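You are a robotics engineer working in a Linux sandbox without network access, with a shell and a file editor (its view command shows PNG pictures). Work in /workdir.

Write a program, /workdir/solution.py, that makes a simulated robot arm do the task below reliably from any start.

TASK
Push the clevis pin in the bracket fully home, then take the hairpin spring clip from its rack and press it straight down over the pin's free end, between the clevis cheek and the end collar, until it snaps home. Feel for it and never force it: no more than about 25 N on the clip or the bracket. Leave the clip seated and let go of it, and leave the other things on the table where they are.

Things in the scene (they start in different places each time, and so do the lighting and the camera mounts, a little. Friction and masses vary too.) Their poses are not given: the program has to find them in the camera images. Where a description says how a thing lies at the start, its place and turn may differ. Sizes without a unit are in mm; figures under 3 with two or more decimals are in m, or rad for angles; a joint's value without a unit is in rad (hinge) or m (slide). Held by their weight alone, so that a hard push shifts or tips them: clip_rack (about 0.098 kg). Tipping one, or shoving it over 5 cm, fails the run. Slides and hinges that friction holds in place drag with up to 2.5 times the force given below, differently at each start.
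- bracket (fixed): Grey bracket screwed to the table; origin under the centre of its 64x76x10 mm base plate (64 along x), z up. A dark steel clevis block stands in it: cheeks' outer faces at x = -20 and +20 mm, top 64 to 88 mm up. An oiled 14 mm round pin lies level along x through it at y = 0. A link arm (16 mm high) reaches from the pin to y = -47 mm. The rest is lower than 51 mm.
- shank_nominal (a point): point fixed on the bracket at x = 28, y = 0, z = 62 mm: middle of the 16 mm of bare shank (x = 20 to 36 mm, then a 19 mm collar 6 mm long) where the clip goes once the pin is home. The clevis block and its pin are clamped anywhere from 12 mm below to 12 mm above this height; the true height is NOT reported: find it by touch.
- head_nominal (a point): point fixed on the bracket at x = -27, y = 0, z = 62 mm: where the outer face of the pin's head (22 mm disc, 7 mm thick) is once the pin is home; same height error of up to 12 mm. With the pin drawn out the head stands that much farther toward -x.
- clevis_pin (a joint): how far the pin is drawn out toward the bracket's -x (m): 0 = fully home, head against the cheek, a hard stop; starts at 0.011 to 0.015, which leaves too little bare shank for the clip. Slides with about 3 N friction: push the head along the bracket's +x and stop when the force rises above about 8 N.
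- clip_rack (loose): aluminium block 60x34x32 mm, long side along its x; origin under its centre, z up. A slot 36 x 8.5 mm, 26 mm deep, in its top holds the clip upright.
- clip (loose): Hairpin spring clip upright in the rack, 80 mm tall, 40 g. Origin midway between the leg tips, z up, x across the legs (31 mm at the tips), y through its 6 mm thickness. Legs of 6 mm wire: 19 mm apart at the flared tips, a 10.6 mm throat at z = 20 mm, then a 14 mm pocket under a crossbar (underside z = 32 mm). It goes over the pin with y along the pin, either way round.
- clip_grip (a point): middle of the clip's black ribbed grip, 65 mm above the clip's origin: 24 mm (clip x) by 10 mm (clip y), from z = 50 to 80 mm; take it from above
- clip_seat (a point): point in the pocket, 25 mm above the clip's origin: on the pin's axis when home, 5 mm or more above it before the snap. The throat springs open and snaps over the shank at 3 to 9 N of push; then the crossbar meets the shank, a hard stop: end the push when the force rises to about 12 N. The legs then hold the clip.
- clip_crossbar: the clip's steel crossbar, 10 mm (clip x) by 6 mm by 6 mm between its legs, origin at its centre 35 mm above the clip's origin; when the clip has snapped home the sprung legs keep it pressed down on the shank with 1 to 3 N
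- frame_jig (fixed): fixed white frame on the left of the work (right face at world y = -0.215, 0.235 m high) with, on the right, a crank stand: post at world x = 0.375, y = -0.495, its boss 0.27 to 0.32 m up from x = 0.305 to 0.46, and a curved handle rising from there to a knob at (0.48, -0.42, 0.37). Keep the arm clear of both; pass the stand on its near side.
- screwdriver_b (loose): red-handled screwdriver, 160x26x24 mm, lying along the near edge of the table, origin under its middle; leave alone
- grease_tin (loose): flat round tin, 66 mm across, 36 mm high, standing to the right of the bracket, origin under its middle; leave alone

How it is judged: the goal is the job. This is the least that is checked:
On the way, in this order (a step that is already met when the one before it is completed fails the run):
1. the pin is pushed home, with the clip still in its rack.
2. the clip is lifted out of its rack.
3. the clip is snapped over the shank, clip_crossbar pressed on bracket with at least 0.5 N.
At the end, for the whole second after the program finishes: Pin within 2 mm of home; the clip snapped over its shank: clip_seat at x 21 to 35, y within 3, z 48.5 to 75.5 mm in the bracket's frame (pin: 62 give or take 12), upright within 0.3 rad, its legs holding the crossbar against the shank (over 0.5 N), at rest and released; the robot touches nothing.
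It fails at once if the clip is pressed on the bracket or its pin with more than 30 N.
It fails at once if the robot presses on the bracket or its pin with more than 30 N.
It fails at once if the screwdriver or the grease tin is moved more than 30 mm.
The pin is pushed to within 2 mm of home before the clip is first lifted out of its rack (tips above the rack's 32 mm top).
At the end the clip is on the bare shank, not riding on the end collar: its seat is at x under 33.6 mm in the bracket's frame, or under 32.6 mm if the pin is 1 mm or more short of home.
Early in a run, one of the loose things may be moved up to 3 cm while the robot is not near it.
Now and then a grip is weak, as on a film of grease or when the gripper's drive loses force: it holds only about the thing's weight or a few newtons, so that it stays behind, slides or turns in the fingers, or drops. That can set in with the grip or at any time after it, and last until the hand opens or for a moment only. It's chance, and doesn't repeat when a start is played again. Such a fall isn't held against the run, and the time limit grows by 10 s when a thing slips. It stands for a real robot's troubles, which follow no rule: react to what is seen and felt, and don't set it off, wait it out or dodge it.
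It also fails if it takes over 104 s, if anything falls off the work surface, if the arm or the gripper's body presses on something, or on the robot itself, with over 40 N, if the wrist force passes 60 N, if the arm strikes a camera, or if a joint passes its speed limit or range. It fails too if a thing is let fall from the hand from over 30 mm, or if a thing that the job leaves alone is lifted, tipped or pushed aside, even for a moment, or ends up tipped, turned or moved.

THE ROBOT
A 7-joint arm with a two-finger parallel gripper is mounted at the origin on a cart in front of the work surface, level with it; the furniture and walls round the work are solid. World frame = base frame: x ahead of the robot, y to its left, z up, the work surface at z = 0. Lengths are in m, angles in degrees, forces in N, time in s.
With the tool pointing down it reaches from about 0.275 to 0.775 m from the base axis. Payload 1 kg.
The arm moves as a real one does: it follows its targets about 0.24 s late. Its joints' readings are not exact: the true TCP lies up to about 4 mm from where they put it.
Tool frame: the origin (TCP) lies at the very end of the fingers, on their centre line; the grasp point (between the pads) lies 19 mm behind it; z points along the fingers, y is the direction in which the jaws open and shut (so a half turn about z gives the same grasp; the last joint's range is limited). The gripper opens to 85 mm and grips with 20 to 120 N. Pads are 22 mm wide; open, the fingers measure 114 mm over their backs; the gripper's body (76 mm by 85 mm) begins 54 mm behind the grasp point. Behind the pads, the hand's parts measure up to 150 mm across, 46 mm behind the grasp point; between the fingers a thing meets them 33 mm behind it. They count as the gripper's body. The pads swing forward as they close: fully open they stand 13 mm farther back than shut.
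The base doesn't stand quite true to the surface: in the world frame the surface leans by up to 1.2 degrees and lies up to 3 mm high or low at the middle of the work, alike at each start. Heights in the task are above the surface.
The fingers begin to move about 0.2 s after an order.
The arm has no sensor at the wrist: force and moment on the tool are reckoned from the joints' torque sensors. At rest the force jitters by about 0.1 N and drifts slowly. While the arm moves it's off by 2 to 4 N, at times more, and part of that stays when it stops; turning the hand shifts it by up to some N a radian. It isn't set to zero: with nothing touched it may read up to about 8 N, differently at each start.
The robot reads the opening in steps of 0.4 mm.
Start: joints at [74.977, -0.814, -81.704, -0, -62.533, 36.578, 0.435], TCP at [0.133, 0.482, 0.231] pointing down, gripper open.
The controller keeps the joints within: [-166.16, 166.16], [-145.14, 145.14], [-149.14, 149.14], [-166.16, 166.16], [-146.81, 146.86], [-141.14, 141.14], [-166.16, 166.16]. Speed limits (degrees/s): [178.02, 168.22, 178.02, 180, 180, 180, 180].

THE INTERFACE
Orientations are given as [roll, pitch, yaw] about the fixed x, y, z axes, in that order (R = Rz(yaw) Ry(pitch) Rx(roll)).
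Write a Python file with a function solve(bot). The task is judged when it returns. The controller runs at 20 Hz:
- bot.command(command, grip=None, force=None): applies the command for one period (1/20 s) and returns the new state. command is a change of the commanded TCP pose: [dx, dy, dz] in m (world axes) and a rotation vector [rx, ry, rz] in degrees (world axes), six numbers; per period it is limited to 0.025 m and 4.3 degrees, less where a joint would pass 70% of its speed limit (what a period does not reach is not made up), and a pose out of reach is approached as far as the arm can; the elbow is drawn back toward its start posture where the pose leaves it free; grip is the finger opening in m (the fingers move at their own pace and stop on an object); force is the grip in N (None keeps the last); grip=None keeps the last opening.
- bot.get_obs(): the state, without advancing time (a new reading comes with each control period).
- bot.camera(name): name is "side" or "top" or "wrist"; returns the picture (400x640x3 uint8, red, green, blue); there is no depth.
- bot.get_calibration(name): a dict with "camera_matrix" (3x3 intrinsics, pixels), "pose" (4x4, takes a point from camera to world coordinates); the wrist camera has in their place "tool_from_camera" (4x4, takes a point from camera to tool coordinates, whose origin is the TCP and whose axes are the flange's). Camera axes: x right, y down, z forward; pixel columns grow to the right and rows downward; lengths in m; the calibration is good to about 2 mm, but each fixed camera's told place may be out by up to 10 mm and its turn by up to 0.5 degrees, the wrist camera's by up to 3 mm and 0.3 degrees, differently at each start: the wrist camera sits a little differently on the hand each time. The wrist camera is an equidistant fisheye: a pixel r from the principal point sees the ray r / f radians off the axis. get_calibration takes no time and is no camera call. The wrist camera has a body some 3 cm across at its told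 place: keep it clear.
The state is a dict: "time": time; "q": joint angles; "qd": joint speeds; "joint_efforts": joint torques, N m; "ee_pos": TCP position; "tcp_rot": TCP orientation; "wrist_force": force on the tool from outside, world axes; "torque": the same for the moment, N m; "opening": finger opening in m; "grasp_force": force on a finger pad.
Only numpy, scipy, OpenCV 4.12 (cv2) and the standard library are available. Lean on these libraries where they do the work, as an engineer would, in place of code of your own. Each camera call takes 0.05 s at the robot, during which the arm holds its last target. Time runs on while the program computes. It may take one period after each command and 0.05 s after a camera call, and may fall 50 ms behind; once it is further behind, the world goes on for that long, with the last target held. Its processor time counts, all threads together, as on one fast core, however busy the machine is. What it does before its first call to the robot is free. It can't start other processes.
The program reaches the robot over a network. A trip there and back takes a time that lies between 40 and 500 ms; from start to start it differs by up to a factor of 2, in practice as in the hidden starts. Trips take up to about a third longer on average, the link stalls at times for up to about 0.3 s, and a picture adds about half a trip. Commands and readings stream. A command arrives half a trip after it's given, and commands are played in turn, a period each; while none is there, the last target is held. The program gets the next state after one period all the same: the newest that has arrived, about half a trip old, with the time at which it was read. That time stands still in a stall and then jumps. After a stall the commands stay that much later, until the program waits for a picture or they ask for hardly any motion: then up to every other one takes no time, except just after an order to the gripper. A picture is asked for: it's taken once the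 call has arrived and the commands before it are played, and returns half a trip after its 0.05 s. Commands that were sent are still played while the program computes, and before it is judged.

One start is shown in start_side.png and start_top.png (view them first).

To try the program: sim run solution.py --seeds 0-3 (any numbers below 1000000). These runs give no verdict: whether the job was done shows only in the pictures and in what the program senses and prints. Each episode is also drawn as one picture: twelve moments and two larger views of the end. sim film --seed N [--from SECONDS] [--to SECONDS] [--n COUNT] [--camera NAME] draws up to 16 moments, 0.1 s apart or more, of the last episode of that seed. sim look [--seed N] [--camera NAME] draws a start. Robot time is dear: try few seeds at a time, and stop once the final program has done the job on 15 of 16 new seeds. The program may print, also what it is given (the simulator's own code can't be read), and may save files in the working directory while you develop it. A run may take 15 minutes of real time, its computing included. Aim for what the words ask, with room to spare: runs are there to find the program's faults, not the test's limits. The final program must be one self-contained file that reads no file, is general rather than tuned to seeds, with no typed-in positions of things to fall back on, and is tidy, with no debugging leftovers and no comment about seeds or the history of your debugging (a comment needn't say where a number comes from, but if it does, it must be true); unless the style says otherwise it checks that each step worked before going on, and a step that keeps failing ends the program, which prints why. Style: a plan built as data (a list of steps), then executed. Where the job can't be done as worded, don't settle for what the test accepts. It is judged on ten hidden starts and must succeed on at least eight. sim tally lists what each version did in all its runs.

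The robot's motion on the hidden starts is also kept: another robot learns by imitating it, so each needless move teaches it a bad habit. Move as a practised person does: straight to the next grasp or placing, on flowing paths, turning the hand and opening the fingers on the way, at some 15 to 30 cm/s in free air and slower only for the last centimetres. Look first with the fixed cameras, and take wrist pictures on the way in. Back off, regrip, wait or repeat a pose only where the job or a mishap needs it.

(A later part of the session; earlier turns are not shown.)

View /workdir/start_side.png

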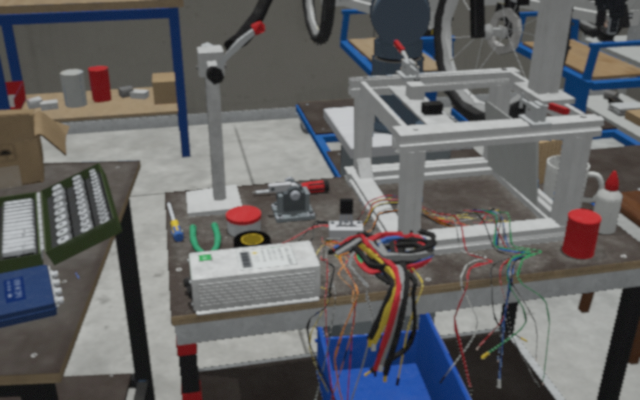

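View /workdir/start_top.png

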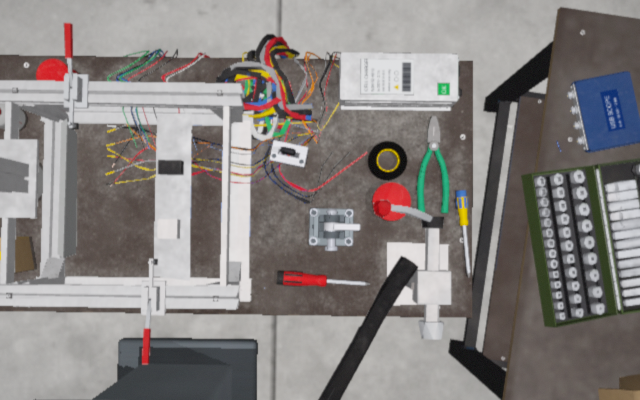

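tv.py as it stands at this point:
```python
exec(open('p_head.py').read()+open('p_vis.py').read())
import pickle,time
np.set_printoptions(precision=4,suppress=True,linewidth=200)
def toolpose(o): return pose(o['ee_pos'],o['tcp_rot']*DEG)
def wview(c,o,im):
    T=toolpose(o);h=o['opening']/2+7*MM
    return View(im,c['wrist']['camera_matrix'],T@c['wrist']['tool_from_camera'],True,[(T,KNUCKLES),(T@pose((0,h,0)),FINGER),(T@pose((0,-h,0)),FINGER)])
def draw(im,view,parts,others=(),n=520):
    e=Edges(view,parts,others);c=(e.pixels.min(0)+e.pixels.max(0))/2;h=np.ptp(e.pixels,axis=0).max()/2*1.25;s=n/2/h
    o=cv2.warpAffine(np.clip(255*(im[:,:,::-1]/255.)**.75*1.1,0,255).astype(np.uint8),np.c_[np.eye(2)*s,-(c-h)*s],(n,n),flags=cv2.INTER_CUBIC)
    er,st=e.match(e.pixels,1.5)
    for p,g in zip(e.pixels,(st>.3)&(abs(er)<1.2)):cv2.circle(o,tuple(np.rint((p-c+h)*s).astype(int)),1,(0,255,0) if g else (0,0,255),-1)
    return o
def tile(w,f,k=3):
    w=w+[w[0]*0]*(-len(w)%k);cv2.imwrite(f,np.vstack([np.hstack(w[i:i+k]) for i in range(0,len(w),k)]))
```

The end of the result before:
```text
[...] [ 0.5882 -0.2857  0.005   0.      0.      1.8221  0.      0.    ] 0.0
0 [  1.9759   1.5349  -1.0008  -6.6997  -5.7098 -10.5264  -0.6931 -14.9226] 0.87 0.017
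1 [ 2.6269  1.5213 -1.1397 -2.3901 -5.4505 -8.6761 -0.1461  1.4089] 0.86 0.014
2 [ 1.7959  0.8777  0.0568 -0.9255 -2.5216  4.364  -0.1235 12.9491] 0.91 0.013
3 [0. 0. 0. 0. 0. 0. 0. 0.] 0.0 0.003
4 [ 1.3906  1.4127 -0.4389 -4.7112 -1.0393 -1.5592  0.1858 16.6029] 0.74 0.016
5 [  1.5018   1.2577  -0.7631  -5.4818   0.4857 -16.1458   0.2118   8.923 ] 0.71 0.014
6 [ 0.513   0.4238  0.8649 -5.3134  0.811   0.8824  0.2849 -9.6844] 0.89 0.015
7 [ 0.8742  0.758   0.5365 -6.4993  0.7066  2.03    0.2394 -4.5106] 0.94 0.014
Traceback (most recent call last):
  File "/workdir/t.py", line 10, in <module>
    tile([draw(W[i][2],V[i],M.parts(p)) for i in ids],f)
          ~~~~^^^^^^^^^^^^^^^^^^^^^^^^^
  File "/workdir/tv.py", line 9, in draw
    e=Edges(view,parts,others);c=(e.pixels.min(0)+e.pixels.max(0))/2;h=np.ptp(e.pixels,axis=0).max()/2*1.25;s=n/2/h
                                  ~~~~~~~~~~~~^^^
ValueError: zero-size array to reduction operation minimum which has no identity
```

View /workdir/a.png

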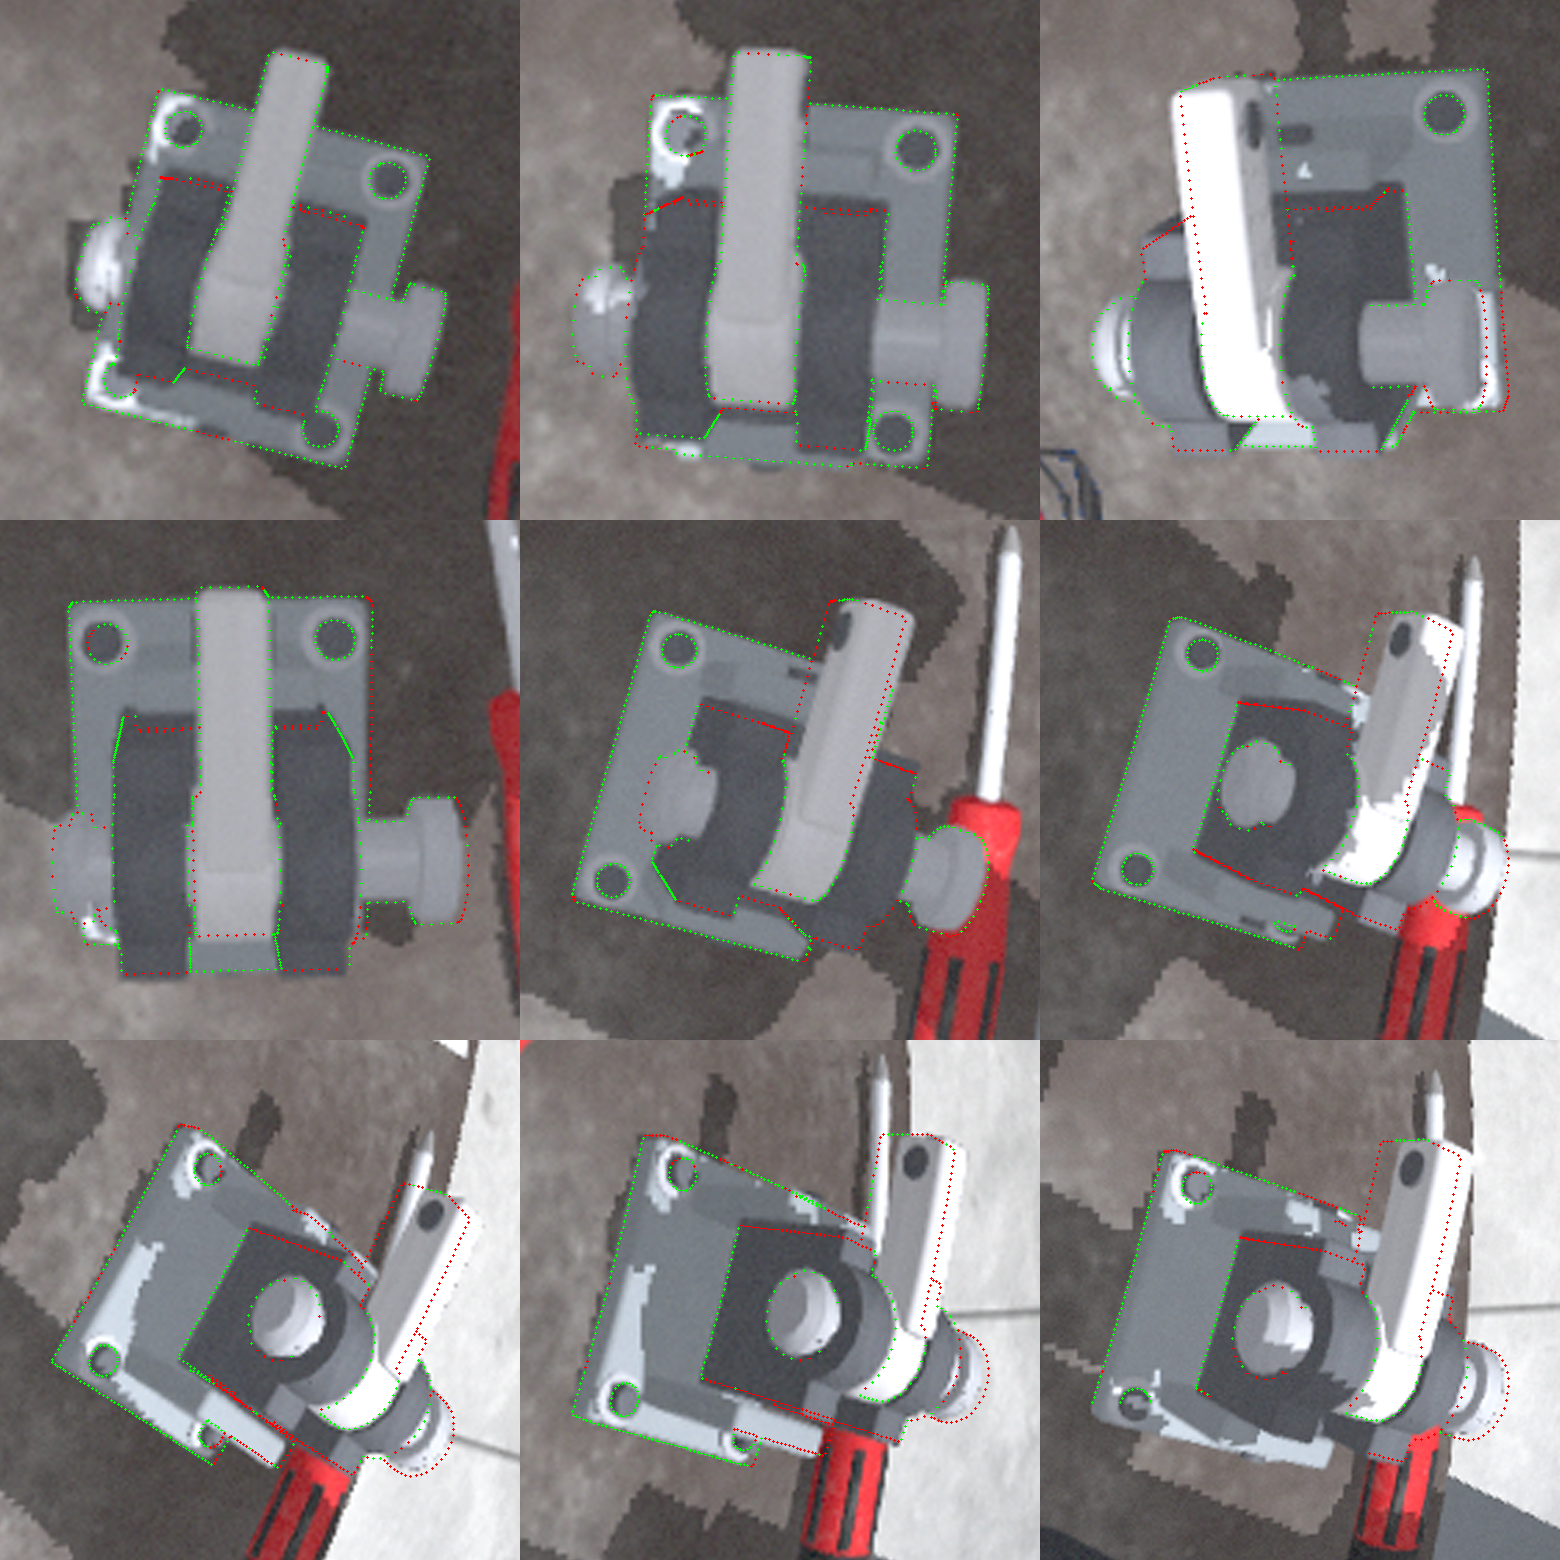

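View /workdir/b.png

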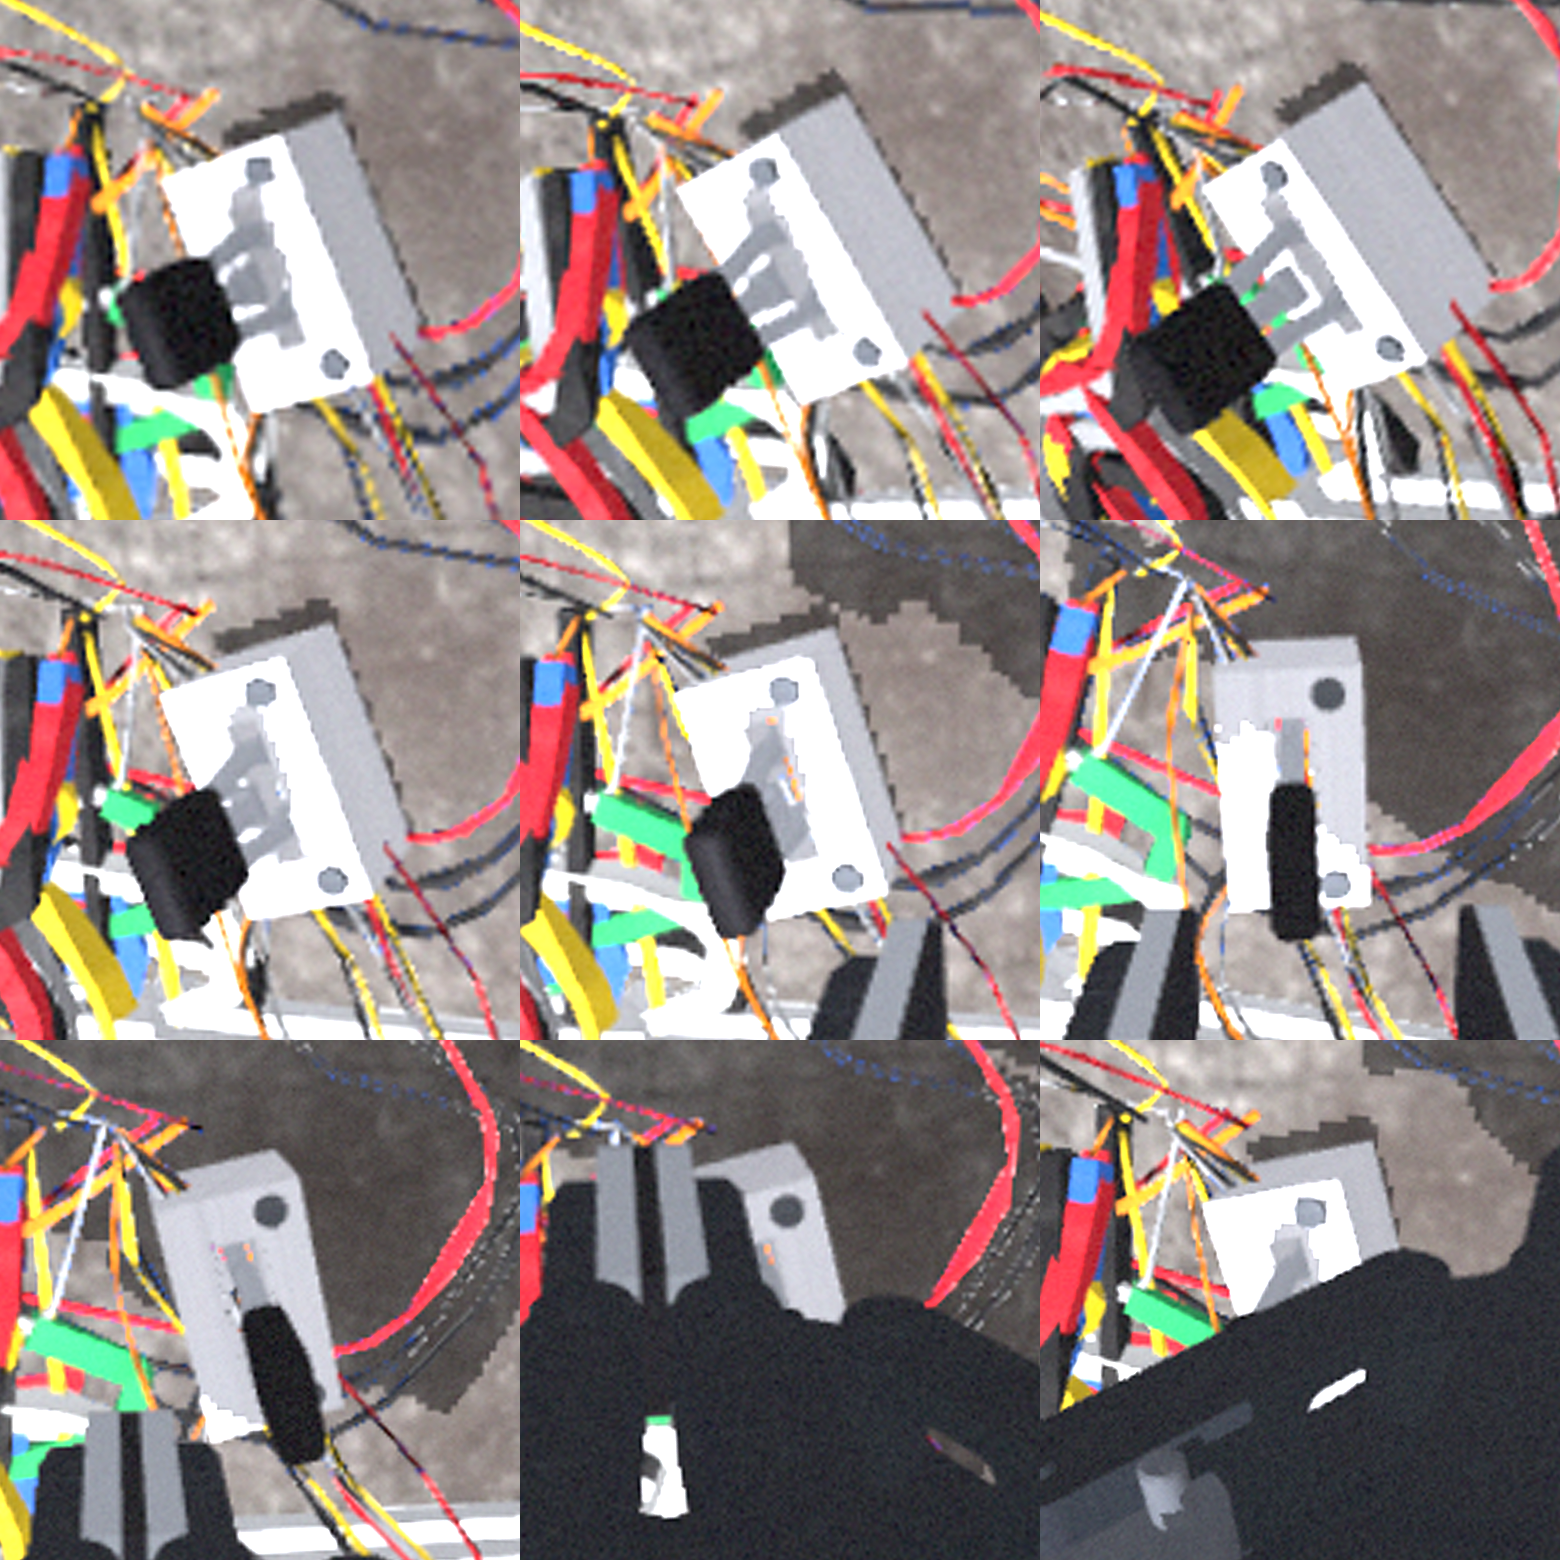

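```bash
cd /workdir; cat > dims.py <<'E'
import tv
from tv import *
W=[]
for f in('ex1','ex3'):
    c,log,p=pickle.load(open(f'd/{f}.pkl','rb'));W+=[(c,o,im) for n,im,o in p if n=='wrist']
V=[wview(*w) for w in W]
D=dict(wx=17,wy0=20,wy1=28,wz=50,ped=26,sr=4.2,sz=11.5,cy=20,sh=2,ci=8,cb=-36,cm=-22,hr=12,hx=7,lx=5.5,l0=-6,l1=10,lt=7,ll=47,bz=10,cr=14)
def build(d):
    globals().update(d)
    B=[box(GREY,(-32,32),(-38,38),(0,bz)),box(GREY,(-wx,wx),(-wy1,wy1),(bz,ped))]+[box(GREY,(-wx,wx),y,(ped,wz)) for y in((-wy1,-wy0),(wy0,wy1))]+[disc(DARK,2,(bz,sz),sr,(x,y)) for x in(-24,24) for y in(-30,30)]
    CH=((-20,-ci),(ci,20))
    C=[box(DARK,x,(-cy,cy),(cm,sh)) for x in CH]+[disc(DARK,0,x,cr) for x in CH]+[box(DARK,(-20,20),(-cy,cy),(cb,cm)),disc(BRIGHT,0,(-hx,hx),hr),Prism(BRIGHT,0,(-lx,lx),[(-ll,l0+lt),(0,l0),(0,l1),(-ll,l1+lt)])]
    def parts(p):
        base=pose(p[:3],p[3:6]);return [(base,B),(base@pose((0,0,p[6])),C),(base@pose((-p[7],0,p[6])),PIN)]
    return Model(parts,BRACKET.spread)
ids=(0,1,2,3,4,5,6,9)
P={i:np.array([.4075,-.3505,.0025,.01,-.0078,-.26,.0695,.012]) for i in ids}
def score(M):
    s=0
    for i in ids:
        e=Edges(V[i],M.parts(P[i]));er,st=e.match(e.pixels,2);s+=np.sum(st*np.exp(-(er/1.)**2)-.4)
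    return s
for it in range(4):
    M=build(D);p,s=refine(M,P[0],[V[i] for i in ids]);print(p)
    for i in ids:P[i],s=refine(Model(M.parts,M.spread*[.05,.05,.1,.1,.1,.02,.02,.02]),p,[V[i]])
    best=score(M)
    for k in D:
        for st in ((1,-1,2,-2) if it<2 else (.5,-.5)):
            while 1:
                E=dict(D);E[k]+=st;s=score(build(E))
                if s>best+.5:best,D=s,E
                else:break
    print(best,D)
M=build(D);tile([draw(W[i][2],V[i],M.parts(P[i])) for i in ids],'a.png')
ids=(0,1,2,4,5,6,7);M=STOCKED_RACK
p,s=refine(M,np.array([.5892,-.2847,.005,0,0,104.4*DEG,0,0]),[V[i] for i in ids]);print(p,s)
tile([draw(W[i][2],V[i],M.parts(p)) for i in ids],'b.png')
E
python3 dims.py
```

View /workdir/a.png

View /workdir/b.png

```text
[ 0.4076 -0.3506  0.0027  0.0149 -0.0092 -0.2641  0.0696  0.0115]
1048.856921345882 {'wx': 18, 'wy0': 22, 'wy1': 29, 'wz': 49, 'ped': 25, 'sr': 4.2, 'sz': 13.5, 'cy': 21, 'sh': 2, 'ci': 8, 'cb': -35, 'cm': -21, 'hr': 13, 'hx': 7, 'lx': 5.5, 'l0': -2, 'l1': 9, 'lt': 6, 'll': 47, 'bz': 7, 'cr': 13}
[ 0.4077 -0.3506  0.0032  0.0179 -0.0106 -0.2645  0.0691  0.0115]
1133.9173238077688 {'wx': 17, 'wy0': 22, 'wy1': 29, 'wz': 48, 'ped': 25, 'sr': 4.2, 'sz': 12.5, 'cy': 21, 'sh': 2, 'ci': 8, 'cb': -35, 'cm': -21, 'hr': 13, 'hx': 7, 'lx': 5.5, 'l0': -2, 'l1': 10, 'lt': 5, 'll': 47, 'bz': 7, 'cr': 13}
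[ 0.4077 -0.3506  0.0034  0.0178 -0.0113 -0.2648  0.0688  0.0115]
1241.01542245164 {'wx': 16.5, 'wy0': 22, 'wy1': 29.5, 'wz': 47.5, 'ped': 25, 'sr': 3.7, 'sz': 13.0, 'cy': 21, 'sh': 1.5, 'ci': 8, 'cb': -35, 'cm': -21, 'hr': 13, 'hx': 6.5, 'lx': 5.5, 'l0': -1.0, 'l1': 10.5, 'lt': 4.5, 'll': 46.5, 'bz': 5.5, 'cr': 13}
[ 0.4077 -0.3506  0.0038  0.0188 -0.0113 -0.2643  0.0687  0.0115]
1251.0042459309057 {'wx': 16.5, 'wy0': 22, 'wy1': 29.5, 'wz': 47.0, 'ped': 25, 'sr': 3.7, 'sz': 13.0, 'cy': 21, 'sh': 1.5, 'ci': 8, 'cb': -35, 'cm': -21, 'hr': 13, 'hx': 6.5, 'lx': 5.5, 'l0': -1.0, 'l1': 11.0, 'lt': 4.0, 'll': 46.5, 'bz': 5.5, 'cr': 13}
[ 0.5893 -0.2848  0.0062 -0.023  -0.0078  1.8185 -0.      0.0096] 0.9385964912280702
```

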